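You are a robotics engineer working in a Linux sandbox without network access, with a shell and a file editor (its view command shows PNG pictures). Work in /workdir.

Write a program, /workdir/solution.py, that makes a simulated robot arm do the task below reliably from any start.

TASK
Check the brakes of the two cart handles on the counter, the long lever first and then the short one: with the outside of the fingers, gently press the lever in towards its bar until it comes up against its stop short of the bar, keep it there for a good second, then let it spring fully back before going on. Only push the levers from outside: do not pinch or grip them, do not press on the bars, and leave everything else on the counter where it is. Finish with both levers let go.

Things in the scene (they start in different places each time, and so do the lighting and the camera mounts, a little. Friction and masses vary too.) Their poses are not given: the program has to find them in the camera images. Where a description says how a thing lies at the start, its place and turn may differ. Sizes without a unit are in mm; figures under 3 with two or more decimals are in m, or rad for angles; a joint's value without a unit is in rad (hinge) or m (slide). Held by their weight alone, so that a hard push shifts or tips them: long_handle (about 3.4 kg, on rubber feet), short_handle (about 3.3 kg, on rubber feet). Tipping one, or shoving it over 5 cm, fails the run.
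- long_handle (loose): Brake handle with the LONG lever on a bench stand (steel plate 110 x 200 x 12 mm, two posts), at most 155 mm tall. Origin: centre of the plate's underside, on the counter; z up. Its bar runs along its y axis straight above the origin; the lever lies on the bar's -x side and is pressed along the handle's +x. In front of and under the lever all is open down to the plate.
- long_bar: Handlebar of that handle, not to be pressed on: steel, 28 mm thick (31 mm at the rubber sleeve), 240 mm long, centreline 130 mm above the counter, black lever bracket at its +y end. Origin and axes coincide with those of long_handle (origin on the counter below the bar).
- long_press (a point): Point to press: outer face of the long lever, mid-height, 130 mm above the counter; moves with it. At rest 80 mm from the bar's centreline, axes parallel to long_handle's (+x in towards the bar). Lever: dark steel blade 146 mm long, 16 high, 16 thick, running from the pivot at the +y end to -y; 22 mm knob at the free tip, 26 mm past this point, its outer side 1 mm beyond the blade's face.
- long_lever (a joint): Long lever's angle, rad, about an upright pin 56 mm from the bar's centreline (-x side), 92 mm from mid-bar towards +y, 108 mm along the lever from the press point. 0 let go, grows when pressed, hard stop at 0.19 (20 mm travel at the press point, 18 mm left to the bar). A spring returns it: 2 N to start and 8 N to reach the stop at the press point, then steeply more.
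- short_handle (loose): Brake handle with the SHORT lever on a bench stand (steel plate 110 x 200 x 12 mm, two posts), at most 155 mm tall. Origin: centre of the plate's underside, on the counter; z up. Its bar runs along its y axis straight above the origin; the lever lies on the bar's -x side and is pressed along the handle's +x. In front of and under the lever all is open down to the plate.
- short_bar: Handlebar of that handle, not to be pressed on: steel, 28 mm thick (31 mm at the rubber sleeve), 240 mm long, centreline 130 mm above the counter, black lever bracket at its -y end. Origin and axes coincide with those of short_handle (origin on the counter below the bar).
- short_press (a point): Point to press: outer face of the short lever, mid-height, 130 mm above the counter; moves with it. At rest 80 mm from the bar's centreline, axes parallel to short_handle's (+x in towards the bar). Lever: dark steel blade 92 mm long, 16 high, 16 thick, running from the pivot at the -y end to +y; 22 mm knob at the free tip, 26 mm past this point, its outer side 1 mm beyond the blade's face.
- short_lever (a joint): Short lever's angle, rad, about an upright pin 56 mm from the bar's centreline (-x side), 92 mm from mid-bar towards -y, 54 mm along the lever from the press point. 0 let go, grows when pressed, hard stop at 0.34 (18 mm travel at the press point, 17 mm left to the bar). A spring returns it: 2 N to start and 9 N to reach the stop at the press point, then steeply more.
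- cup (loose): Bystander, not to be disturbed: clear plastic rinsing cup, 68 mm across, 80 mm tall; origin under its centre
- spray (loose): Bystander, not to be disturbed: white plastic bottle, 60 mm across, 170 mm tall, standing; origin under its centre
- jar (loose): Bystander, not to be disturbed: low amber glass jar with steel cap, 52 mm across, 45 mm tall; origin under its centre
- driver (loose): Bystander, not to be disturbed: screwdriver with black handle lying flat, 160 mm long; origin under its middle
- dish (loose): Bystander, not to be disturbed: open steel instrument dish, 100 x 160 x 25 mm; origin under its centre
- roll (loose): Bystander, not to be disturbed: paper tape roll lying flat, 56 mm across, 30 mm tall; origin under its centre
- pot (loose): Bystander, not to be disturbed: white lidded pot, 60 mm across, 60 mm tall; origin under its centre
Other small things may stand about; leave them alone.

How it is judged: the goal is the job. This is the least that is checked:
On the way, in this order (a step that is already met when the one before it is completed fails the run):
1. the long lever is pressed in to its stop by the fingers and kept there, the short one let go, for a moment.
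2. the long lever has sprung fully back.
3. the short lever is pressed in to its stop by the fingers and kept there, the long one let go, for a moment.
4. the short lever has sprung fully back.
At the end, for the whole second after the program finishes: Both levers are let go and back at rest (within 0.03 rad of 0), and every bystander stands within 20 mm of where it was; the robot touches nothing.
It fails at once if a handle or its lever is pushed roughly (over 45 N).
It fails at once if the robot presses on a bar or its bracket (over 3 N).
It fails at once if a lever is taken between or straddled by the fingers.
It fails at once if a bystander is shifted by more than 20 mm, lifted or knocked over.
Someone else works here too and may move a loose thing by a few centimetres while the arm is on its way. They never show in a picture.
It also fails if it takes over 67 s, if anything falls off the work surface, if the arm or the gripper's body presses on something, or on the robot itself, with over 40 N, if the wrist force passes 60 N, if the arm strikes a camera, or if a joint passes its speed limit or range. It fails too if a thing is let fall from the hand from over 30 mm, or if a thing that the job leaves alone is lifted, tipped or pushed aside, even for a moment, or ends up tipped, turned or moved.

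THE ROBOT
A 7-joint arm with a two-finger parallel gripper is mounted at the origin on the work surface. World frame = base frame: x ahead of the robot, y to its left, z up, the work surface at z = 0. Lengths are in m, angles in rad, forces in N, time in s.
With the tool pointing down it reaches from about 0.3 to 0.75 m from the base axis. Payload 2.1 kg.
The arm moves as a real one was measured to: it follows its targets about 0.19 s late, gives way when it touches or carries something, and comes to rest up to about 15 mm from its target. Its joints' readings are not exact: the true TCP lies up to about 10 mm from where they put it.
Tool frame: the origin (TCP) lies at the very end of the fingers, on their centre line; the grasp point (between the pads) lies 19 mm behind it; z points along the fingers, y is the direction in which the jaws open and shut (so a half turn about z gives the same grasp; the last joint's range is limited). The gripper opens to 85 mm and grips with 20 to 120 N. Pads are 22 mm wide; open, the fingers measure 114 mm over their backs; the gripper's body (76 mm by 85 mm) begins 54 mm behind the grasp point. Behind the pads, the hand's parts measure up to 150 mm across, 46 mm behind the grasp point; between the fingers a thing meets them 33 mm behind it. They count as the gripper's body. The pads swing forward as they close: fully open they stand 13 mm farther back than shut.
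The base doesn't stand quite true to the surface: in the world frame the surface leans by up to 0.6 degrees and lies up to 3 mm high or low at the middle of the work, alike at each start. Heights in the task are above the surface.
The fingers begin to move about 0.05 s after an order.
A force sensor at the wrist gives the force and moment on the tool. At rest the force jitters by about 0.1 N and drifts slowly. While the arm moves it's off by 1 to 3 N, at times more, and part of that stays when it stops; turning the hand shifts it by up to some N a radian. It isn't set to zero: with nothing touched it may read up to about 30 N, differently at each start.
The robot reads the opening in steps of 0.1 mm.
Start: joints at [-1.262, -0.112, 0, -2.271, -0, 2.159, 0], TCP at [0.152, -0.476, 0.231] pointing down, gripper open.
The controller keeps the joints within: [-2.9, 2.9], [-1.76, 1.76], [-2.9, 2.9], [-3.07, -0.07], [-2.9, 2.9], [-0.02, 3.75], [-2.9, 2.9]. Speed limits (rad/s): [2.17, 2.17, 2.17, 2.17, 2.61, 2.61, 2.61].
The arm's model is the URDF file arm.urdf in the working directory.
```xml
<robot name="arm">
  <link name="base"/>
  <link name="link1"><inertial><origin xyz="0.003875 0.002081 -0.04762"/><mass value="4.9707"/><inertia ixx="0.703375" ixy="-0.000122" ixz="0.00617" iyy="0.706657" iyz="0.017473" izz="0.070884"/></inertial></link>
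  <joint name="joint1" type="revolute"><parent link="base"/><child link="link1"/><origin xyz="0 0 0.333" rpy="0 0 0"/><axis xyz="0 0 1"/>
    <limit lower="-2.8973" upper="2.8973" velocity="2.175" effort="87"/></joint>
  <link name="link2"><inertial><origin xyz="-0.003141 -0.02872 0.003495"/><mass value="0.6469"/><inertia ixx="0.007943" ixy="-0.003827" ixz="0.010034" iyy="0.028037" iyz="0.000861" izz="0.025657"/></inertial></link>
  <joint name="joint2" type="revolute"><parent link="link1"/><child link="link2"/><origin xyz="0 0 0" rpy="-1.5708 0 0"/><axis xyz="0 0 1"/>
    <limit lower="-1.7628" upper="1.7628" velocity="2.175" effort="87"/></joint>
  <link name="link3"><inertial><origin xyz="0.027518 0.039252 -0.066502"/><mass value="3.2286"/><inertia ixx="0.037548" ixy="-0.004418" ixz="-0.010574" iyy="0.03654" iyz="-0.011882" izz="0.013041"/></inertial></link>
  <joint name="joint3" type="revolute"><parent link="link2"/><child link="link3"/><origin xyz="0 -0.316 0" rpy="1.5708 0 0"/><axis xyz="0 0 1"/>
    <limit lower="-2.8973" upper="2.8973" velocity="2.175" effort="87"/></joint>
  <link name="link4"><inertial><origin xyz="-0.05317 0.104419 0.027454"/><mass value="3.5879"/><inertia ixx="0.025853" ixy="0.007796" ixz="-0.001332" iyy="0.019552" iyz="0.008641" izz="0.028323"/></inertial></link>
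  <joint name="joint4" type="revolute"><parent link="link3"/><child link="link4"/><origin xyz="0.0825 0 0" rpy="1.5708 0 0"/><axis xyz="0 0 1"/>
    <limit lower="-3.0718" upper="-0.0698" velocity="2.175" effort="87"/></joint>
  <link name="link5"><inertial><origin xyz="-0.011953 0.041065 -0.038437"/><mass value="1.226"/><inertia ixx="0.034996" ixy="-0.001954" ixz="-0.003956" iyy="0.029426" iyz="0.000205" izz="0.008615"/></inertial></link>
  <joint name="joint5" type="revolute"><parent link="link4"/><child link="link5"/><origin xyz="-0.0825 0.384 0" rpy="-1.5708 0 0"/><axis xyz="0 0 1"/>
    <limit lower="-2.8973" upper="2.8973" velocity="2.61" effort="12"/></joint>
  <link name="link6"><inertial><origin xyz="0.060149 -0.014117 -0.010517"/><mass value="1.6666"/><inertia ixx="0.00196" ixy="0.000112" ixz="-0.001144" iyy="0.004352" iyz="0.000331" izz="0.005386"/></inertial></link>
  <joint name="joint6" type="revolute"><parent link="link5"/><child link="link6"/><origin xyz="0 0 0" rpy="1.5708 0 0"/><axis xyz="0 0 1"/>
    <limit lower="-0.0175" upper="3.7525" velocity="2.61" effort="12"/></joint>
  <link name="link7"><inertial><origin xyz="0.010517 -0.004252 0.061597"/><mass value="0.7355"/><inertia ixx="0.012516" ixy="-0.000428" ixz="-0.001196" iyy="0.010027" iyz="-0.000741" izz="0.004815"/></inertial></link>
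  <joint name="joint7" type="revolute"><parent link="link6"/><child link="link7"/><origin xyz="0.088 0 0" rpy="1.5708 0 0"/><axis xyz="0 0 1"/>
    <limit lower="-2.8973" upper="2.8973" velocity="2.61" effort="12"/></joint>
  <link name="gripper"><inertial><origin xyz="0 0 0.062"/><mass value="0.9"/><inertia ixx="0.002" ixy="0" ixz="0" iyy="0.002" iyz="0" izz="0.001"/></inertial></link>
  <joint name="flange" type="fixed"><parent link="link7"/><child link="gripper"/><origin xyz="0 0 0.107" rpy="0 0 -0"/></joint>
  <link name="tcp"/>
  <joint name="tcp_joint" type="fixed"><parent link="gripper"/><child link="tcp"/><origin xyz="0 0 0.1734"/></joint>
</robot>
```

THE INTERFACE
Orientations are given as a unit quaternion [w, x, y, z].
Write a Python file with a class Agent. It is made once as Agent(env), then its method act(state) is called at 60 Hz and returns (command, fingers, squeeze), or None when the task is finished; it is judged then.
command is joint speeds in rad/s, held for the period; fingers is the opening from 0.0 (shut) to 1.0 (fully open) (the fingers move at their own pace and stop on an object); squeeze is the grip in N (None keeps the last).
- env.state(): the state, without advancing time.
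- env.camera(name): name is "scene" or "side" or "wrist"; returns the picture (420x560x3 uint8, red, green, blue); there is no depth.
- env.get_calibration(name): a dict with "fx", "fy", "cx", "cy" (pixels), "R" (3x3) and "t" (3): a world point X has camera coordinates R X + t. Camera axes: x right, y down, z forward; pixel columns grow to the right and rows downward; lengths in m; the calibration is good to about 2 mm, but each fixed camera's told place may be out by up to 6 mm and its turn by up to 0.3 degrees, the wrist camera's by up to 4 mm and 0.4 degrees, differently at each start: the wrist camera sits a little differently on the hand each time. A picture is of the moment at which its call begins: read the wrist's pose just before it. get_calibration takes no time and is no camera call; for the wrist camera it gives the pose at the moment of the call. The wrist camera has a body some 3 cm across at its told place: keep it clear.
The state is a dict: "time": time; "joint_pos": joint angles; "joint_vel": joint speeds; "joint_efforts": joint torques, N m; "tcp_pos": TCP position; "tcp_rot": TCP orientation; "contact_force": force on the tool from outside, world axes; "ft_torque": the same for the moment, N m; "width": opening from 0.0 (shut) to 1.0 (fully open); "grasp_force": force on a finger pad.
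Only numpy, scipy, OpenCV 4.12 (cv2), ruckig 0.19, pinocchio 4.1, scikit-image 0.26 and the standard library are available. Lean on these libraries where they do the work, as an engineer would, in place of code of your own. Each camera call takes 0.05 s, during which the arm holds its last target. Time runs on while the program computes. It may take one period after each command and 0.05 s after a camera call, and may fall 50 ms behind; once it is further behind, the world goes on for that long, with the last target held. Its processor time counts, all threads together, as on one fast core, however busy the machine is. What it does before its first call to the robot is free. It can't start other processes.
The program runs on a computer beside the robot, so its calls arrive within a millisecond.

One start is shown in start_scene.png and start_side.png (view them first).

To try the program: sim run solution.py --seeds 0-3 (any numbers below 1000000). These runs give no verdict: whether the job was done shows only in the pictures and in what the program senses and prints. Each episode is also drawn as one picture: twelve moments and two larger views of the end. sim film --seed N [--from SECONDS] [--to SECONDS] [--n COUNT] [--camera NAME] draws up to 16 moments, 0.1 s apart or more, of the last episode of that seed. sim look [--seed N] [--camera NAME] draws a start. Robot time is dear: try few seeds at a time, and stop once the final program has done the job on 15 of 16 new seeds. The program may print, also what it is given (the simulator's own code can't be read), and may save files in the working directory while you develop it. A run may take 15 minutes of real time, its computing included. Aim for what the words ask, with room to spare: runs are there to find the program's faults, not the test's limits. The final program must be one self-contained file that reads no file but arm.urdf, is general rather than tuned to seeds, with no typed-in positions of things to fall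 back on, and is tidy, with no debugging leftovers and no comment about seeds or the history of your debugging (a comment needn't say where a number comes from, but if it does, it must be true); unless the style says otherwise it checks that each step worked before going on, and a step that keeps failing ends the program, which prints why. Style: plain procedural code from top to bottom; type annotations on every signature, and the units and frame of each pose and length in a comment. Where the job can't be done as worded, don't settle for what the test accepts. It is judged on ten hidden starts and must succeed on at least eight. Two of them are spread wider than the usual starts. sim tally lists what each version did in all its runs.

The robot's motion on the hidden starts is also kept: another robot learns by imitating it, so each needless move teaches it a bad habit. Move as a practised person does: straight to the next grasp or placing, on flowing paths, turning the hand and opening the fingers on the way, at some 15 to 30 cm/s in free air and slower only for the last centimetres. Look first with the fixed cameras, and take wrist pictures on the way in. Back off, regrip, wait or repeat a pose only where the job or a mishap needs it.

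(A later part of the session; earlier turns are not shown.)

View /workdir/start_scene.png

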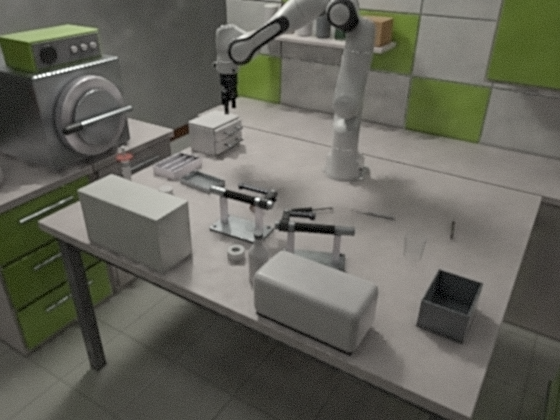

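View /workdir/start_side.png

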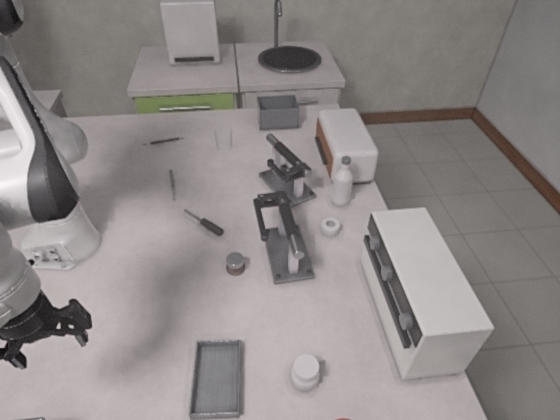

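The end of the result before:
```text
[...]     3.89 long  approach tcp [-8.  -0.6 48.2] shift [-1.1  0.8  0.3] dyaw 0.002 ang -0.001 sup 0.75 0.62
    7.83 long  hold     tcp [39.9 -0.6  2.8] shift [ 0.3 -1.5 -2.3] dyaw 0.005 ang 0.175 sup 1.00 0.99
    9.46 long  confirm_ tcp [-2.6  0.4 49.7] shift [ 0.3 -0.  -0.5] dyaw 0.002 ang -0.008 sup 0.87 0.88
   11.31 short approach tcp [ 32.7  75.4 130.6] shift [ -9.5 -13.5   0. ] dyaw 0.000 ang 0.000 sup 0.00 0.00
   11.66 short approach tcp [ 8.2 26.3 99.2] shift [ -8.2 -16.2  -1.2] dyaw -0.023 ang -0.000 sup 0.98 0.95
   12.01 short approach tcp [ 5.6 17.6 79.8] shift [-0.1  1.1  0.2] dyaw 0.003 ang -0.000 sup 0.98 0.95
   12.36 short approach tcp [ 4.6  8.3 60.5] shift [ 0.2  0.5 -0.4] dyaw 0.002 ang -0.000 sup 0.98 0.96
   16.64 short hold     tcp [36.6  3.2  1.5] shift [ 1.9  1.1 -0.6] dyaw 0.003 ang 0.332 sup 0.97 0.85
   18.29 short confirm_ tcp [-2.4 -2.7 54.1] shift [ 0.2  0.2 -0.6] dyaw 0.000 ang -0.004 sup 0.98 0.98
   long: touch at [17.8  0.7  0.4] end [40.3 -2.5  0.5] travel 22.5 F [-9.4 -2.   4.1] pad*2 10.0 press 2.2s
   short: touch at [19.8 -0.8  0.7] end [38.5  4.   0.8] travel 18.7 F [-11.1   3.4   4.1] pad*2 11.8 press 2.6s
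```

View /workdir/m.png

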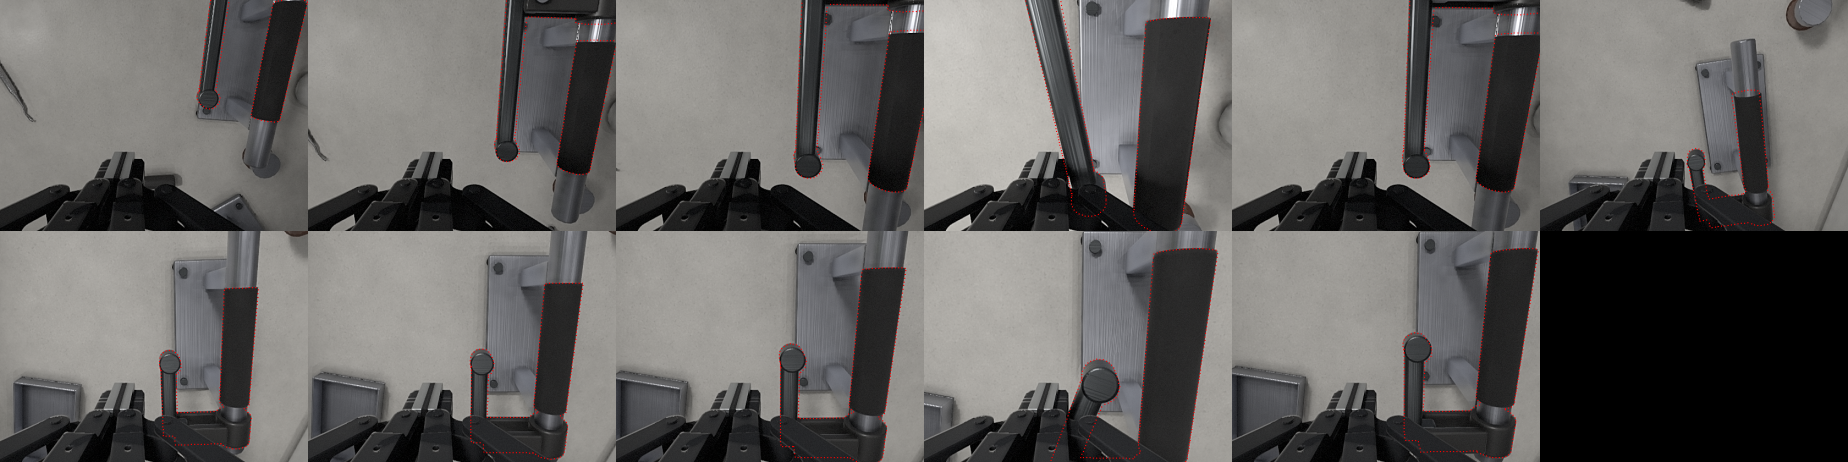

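```bash
cd /workdir; cat > prof.py <<'E'
import pickle,sys,numpy as np
np.set_printoptions(precision=0,suppress=True,linewidth=200)
L=pickle.load(open(f'data/r{sys.argv[1]}.pkl','rb'))['ticks']
for i in range(0,len(L)-6,9):
    t,s,h,f=L[i]; s2=L[i+6][1]
    v=(s2['tcp_pos']-s['tcp_pos'])/(s2['time']-s['time'])
    print(f"{s['time']:5.2f} {t[:8]:8s}",h*1e3,s['tcp_pos']*1e3,f"v {np.linalg.norm(v)*100:.0f} vz {v[2]*100:.0f}",np.round(f-L[0][3],1).tolist())
E
python prof.py 10
```

```text
 0.00 approach [  152.  -477.   231. -1262.] [ 152. -477.  231.] v 0 vz 0 [0.0, 0.0, 0.0]
 0.31 approach [  156.  -473.   236. -1276.] [ 152. -477.  231.] v 0 vz 0 [0.0, 0.0, 0.1]
 0.46 approach [  171.  -456.   247. -1309.] [ 153. -476.  231.] v 6 vz 2 [-0.5, -0.2, -0.1]
 0.61 approach [  191.  -427.   250. -1342.] [ 164. -471.  235.] v 19 vz 5 [-1.5, -0.7, -0.4]
 0.76 approach [  210.  -390.   250. -1376.] [ 187. -452.  242.] v 27 vz 2 [0.0, -1.2, -0.0]
 0.91 approach [  229.  -353.   250. -1409.] [ 212. -418.  245.] v 30 vz 0 [0.2, -0.4, -0.1]
 1.06 approach [  249.  -316.   250. -1442.] [ 234. -379.  245.] v 29 vz 0 [0.5, -0.1, -0.2]
 1.21 approach [  268.  -280.   250. -1476.] [ 253. -340.  246.] v 29 vz 0 [-0.0, -0.0, 0.0]
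 1.36 approach [  287.  -243.   250. -1509.] [ 272. -302.  246.] v 29 vz 0 [0.2, 0.0, 0.6]
 1.51 approach [  307.  -206.   250. -1542.] [ 290. -263.  246.] v 28 vz 0 [0.0, -0.4, 0.0]
 1.66 approach [  326.  -169.   250. -1576.] [ 309. -225.  246.] v 28 vz 0 [-0.0, -0.0, -0.2]
 1.81 approach [  345.  -133.   250. -1609.] [ 328. -187.  246.] v 28 vz 0 [-0.1, 0.1, 0.3]
 1.96 approach [  364.   -96.   250. -1642.] [ 346. -149.  246.] v 28 vz -0 [-0.0, 0.4, -0.2]
 2.11 approach [  384.   -60.   250. -1675.] [ 360. -110.  246.] v 27 vz 0 [0.5, 0.5, -0.5]
 2.26 approach [  403.   -23.   250. -1708.] [372. -72. 247.] v 26 vz 1 [0.2, 0.2, -0.1]
 2.41 approach [  422.    13.   250. -1741.] [386. -36. 249.] v 26 vz 1 [-0.0, 0.0, -0.3]
 2.56 approach [  441.    49.   250. -1774.] [404.  -1. 250.] v 26 vz 0 [0.1, -0.1, 0.6]
 2.71 approach [  460.    84.   250. -1807.] [422.  34. 250.] v 26 vz 0 [-0.0, 0.2, -0.4]
 2.86 approach [  478.   119.   250. -1839.] [440.  69. 250.] v 26 vz 0 [0.1, 0.5, -0.3]
 3.01 approach [  497.   153.   243. -1871.] [458. 103. 251.] v 26 vz -1 [0.3, 0.6, 0.1]
 3.16 approach [  512.   178.   222. -1899.] [476. 136. 248.] v 24 vz -9 [-0.2, -0.1, 0.3]
 3.36 approach [  523.   189.   200. -1918.] [497. 171. 227.] v 18 vz -14 [0.2, 1.3, -0.3]
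 3.51 approach [  525.   187.   180. -1919.] [508. 182. 207.] v 15 vz -15 [0.3, 0.8, 0.1]
 3.71 approach [  526.   177.   169. -1921.] [516. 184. 179.] v 9 vz -8 [0.4, 0.5, -0.3]
 3.86 approach [  527.   174.   150. -1923.] [520. 180. 168.] v 8 vz -6 [0.1, 0.2, 0.1]
 4.06 approach [  528.   175.   128. -1924.] [524. 174. 154.] v 10 vz -10 [0.3, 0.1, 0.2]
 4.21 approach [  528.   176.   119. -1924.] [525. 174. 138.] v 12 vz -12 [0.2, 0.5, 0.3]
 4.36 press    [  530.   176.   118. -1924.] [525. 174. 122.] v 5 vz -5 [-0.2, 0.3, -0.6]
 4.51 press    [  535.   175.   118. -1924.] [525. 174. 115.] v 1 vz -0 [0.0, 0.0, -0.5]
 4.66 press    [  541.   174.   119. -1924.] [526. 174. 115.] v 3 vz 1 [-0.2, 0.1, -0.2]
 4.81 press    [  546.   173.   120. -1924.] [530. 174. 118.] v 4 vz 1 [-0.3, 0.3, -0.2]
 4.96 press    [  551.   171.   120. -1924.] [536. 173. 119.] v 4 vz 0 [0.1, 0.5, 0.0]
 5.11 press    [  556.   170.   119. -1924.] [542. 172. 119.] v 4 vz -0 [-0.0, 0.1, -0.1]
 5.26 press    [  561.   168.   119. -1924.] [546. 170. 119.] v 2 vz 0 [-2.0, 0.2, 1.4]
 5.41 press    [  566.   166.   119. -1924.] [549. 169. 119.] v 2 vz 0 [-3.1, 0.5, 1.5]
 5.56 press    [  570.   164.   119. -1924.] [551. 167. 119.] v 2 vz 0 [-4.2, 0.6, 1.7]
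 5.71 press    [  575.   162.   119. -1924.] [554. 166. 119.] v 2 vz 0 [-5.0, 0.6, 2.2]
 5.86 press    [  579.   161.   119. -1924.] [557. 164. 119.] v 2 vz 0 [-5.7, 0.6, 2.3]
 6.01 press    [  583.   159.   119. -1924.] [560. 163. 119.] v 2 vz 0 [-6.3, 1.0, 2.6]
 6.16 press    [  585.   158.   119. -1924.] [562. 162. 119.] v 1 vz 0 [-7.0, 0.8, 2.7]
 6.31 press    [  588.   158.   119. -1924.] [564. 161. 119.] v 1 vz -0 [-7.6, 0.9, 2.9]
 6.46 hold     [  590.   157.   119. -1924.] [565. 160. 119.] v 0 vz 0 [-9.0, 1.7, 3.7]
 6.61 hold     [  590.   157.   119. -1924.] [565. 160. 119.] v 0 vz 0 [-9.6, 1.6, 4.0]
 6.76 hold     [  590.   157.   119. -1924.] [565. 160. 119.] v 0 vz -0 [-9.6, 1.5, 4.1]
 6.91 hold     [  590.   157.   119. -1924.] [565. 160. 119.] v 0 vz 0 [-9.7, 1.5, 4.1]
 7.06 hold     [  590.   157.   119. -1924.] [565. 160. 119.] v 0 vz 0 [-9.7, 1.5, 4.1]
 7.21 hold     [  590.   157.   119. -1924.] [565. 160. 119.] v 0 vz 0 [-9.7, 1.4, 4.0]
 7.36 hold     [  590.   157.   119. -1924.] [565. 160. 119.] v 0 vz -0 [-9.7, 1.4, 4.0]
 7.51 hold     [  590.   157.   119. -1924.] [565. 160. 119.] v 0 vz 0 [-9.7, 1.4, 4.1]
 7.66 hold     [  590.   157.   119. -1924.] [565. 160. 119.] v 0 vz 0 [-9.7, 1.4, 4.0]
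 7.81 hold     [  590.   157.   119. -1924.] [565. 160. 119.] v 0 vz -0 [-9.7, 1.5, 4.0]
 8.01 let_go   [  587.   159.   118. -1924.] [565. 160. 119.] v 0 vz -0 [-9.7, 1.5, 4.1]
 8.16 let_go   [  575.   162.   118. -1924.] [565. 160. 119.] v 0 vz -0 [-9.6, 1.1, 4.4]
 8.31 let_go   [  562.   166.   118. -1924.] [565. 161. 119.] v 2 vz 0 [-8.3, -0.5, 6.5]
 8.46 let_go   [  549.   170.   118. -1924.] [560. 162. 119.] v 7 vz 0 [-6.6, -0.4, 6.9]
 8.61 let_go   [  537.   173.   118. -1925.] [551. 166. 119.] v 7 vz -1 [-4.7, -0.1, 5.6]
 8.76 let_go   [  525.   177.   118. -1925.] [543. 172. 116.] v 7 vz -3 [-1.2, 0.5, 1.5]
 8.91 let_go   [  521.   178.   123. -1925.] [534. 175. 112.] v 6 vz -1 [-0.4, 0.4, -0.3]
 9.06 let_go   [  521.   178.   142. -1925.] [527. 177. 112.] v 6 vz 6 [-0.3, 0.4, -0.8]
 9.21 let_go   [  521.   178.   172. -1925.] [528. 178. 123.] v 14 vz 14 [0.3, 0.4, -1.0]
 9.36 let_go   [  521.   179.   202. -1925.] [527. 178. 147.] v 21 vz 21 [0.0, -0.2, -1.2]
 9.56 approach [  520.   179.   230. -1924.] [526. 177. 190.] v 19 vz 19 [-0.3, 0.2, -0.1]
 9.71 approach [  518.   171.   247. -1894.] [525. 177. 216.] v 13 vz 13 [-0.1, 0.4, 0.5]
 9.86 approach [  516.   151.   250. -1837.] [522. 175. 235.] v 9 vz 7 [-0.2, 0.7, 0.8]
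10.01 approach [  513.   117.   250. -1778.] [521. 165. 244.] v 17 vz 2 [-0.7, 1.7, 0.3]
10.16 approach [  510.    75.   250. -1720.] [523. 136. 245.] v 28 vz -1 [-0.3, 1.5, 0.4]
10.31 approach [  508.    33.   250. -1662.] [523.  92. 244.] v 31 vz -0 [-0.2, 0.3, 0.3]
10.46 approach [  505.    -9.   250. -1603.] [520.  46. 243.] v 29 vz 1 [1.1, -0.7, -0.6]
10.61 approach [  503.   -51.   250. -1545.] [516.   3. 244.] v 28 vz 1 [0.3, -0.4, -0.4]
10.76 approach [  500.   -93.   250. -1487.] [512. -39. 245.] v 28 vz 0 [-0.5, -0.4, 0.4]
10.91 approach [  498.  -134.   250. -1428.] [507. -80. 245.] v 28 vz -0 [-0.2, 0.3, -0.3]
11.06 approach [  495.  -176.   250. -1370.] [ 499. -121.  245.] v 27 vz 1 [-0.1, 0.2, -1.0]
11.21 approach [  493.  -214.   241. -1312.] [ 490. -161.  247.] v 26 vz -0 [-0.1, 0.1, 0.0]
11.41 approach [  491.  -240.   220. -1261.] [ 484. -210.  242.] v 19 vz -9 [-0.3, -0.7, 1.0]
11.56 approach [  488.  -252.   203. -1215.] [ 482. -232.  227.] v 15 vz -13 [-0.3, -0.4, 0.4]
11.76 approach [  487.  -253.   200. -1205.] [ 482. -247.  203.] v 7 vz -6 [-0.2, -0.5, -0.4]
11.91 approach [  486.  -257.   196. -1212.] [ 482. -249.  195.] v 1 vz -0 [-0.2, -0.3, -0.6]
12.11 approach [  485.  -261.   179. -1215.] [ 483. -251.  194.] v 4 vz -3 [0.0, 0.2, 0.3]
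12.26 approach [  484.  -263.   150. -1218.] [ 484. -256.  188.] v 13 vz -12 [0.1, -0.4, 1.2]
12.46 approach [  484.  -265.   125. -1221.] [ 484. -260.  157.] v 18 vz -18 [-0.1, -0.4, 0.8]
12.61 approach [  483.  -267.   115. -1222.] [ 483. -261.  131.] v 11 vz -11 [-0.4, -0.2, -0.6]
12.76 press    [  485.  -267.   114. -1222.] [ 483. -263.  116.] v 4 vz -4 [0.1, -0.2, -0.7]
12.91 press    [  490.  -267.   115. -1222.] [ 483. -264.  112.] v 1 vz 0 [0.1, -0.3, -0.3]
13.06 press    [  496.  -266.   115. -1222.] [ 484. -264.  112.] v 2 vz 1 [-0.2, -0.1, -0.1]
13.21 press    [  501.  -265.   116. -1222.] [ 487. -264.  114.] v 4 vz 1 [-0.4, 0.1, 0.1]
13.36 press    [  506.  -263.   116. -1222.] [ 492. -263.  116.] v 4 vz 0 [-0.1, -0.1, -0.1]
13.51 press    [  511.  -262.   115. -1222.] [ 498. -263.  116.] v 4 vz -0 [-0.0, -0.1, 0.2]
13.66 press    [  516.  -260.   115. -1222.] [ 502. -261.  115.] v 1 vz -0 [-2.2, 0.1, 1.8]
13.81 press    [  521.  -258.   115. -1222.] [ 504. -260.  115.] v 1 vz 0 [-4.4, -0.1, 2.1]
13.96 press    [  525.  -256.   115. -1222.] [ 505. -259.  115.] v 2 vz 0 [-5.4, 0.1, 2.4]
14.11 press    [  529.  -255.   115. -1222.] [ 508. -257.  115.] v 2 vz 0 [-6.4, -0.0, 2.8]
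14.26 press    [  532.  -254.   115. -1222.] [ 510. -255.  115.] v 1 vz 0 [-7.2, -0.0, 3.0]
14.41 press    [  534.  -253.   115. -1222.] [ 512. -254.  115.] v 1 vz 0 [-8.3, 0.2, 3.3]
14.56 press    [  536.  -252.   115. -1222.] [ 513. -253.  115.] v 1 vz 0 [-8.6, 0.1, 3.5]
14.71 press    [  538.  -252.   115. -1222.] [ 514. -253.  115.] v 1 vz 0 [-8.9, 0.1, 3.5]
14.86 press    [  540.  -251.   115. -1222.] [ 515. -252.  115.] v 1 vz 0 [-9.2, 0.2, 3.5]
15.01 press    [  541.  -250.   115. -1222.] [ 516. -251.  115.] v 1 vz 0 [-9.6, 0.0, 3.7]
15.16 press    [  543.  -250.   115. -1222.] [ 517. -251.  115.] v 0 vz 0 [-9.7, -0.2, 3.7]
15.31 hold     [  545.  -249.   115. -1222.] [ 518. -251.  115.] v 0 vz 0 [-11.1, -0.7, 4.0]
15.46 hold     [  545.  -249.   115. -1222.] [ 518. -251.  116.] v 0 vz 0 [-11.6, -0.6, 4.3]
15.61 hold     [  545.  -249.   115. -1222.] [ 518. -251.  116.] v 0 vz 0 [-11.6, -0.7, 4.3]
15.76 hold     [  545.  -249.   115. -1222.] [ 518. -251.  116.] v 0 vz -0 [-11.7, -0.7, 4.4]
15.91 hold     [  545.  -249.   115. -1222.] [ 518. -251.  116.] v 0 vz 0 [-11.6, -0.8, 4.3]
16.06 hold     [  545.  -249.   115. -1222.] [ 518. -251.  116.] v 0 vz -0 [-11.7, -0.8, 4.4]
16.21 hold     [  545.  -249.   115. -1222.] [ 518. -251.  116.] v 0 vz 0 [-11.7, -0.8, 4.3]
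16.36 hold     [  545.  -249.   115. -1222.] [ 518. -251.  116.] v 0 vz 0 [-11.7, -0.8, 4.2]
16.51 hold     [  545.  -249.   115. -1222.] [ 518. -251.  116.] v 0 vz -0 [-11.7, -0.7, 4.3]
16.71 let_go   [  545.  -249.   115. -1222.] [ 518. -251.  116.] v 0 vz 0 [-11.7, -0.7, 4.3]
16.86 let_go   [  540.  -252.   115. -1222.] [ 518. -251.  116.] v 0 vz -0 [-11.7, -0.8, 4.4]
17.01 let_go   [  527.  -255.   115. -1223.] [ 518. -251.  116.] v 1 vz -0 [-10.9, 0.5, 4.4]
17.16 let_go   [  514.  -259.   115. -1223.] [ 516. -251.  115.] v 3 vz 0 [-10.5, 2.6, 7.6]
17.31 let_go   [  501.  -262.   115. -1223.] [ 511. -254.  115.] v 6 vz -0 [-7.8, 1.5, 6.5]
17.46 let_go   [  489.  -265.   115. -1223.] [ 503. -260.  115.] v 6 vz -2 [-3.8, 0.1, 4.1]
17.61 let_go   [  478.  -269.   115. -1223.] [ 497. -265.  111.] v 7 vz -3 [-0.2, -0.3, 0.2]
17.76 let_go   [  475.  -269.   122. -1223.] [ 488. -268.  108.] v 5 vz 1 [-0.4, -0.4, -0.3]
17.91 let_go   [  475.  -269.   145. -1223.] [ 482. -271.  110.] v 8 vz 8 [-0.3, -0.5, -1.1]
18.06 let_go   [  475.  -270.   174. -1223.] [ 484. -272.  124.] v 16 vz 16 [0.4, -0.4, -0.9]
18.21 let_go   [  475.  -270.   204. -1223.] [ 482. -271.  150.] v 22 vz 22 [0.2, -0.6, -0.9]
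18.41 confirm_ [  475.  -270.   233. -1223.] [ 481. -270.  194.] v 18 vz 18 [-0.1, 0.0, 0.3]
18.56 confirm_ [  475.  -270.   248. -1223.] [ 480. -270.  219.] v 13 vz 13 [-0.3, -0.5, 0.2]
```

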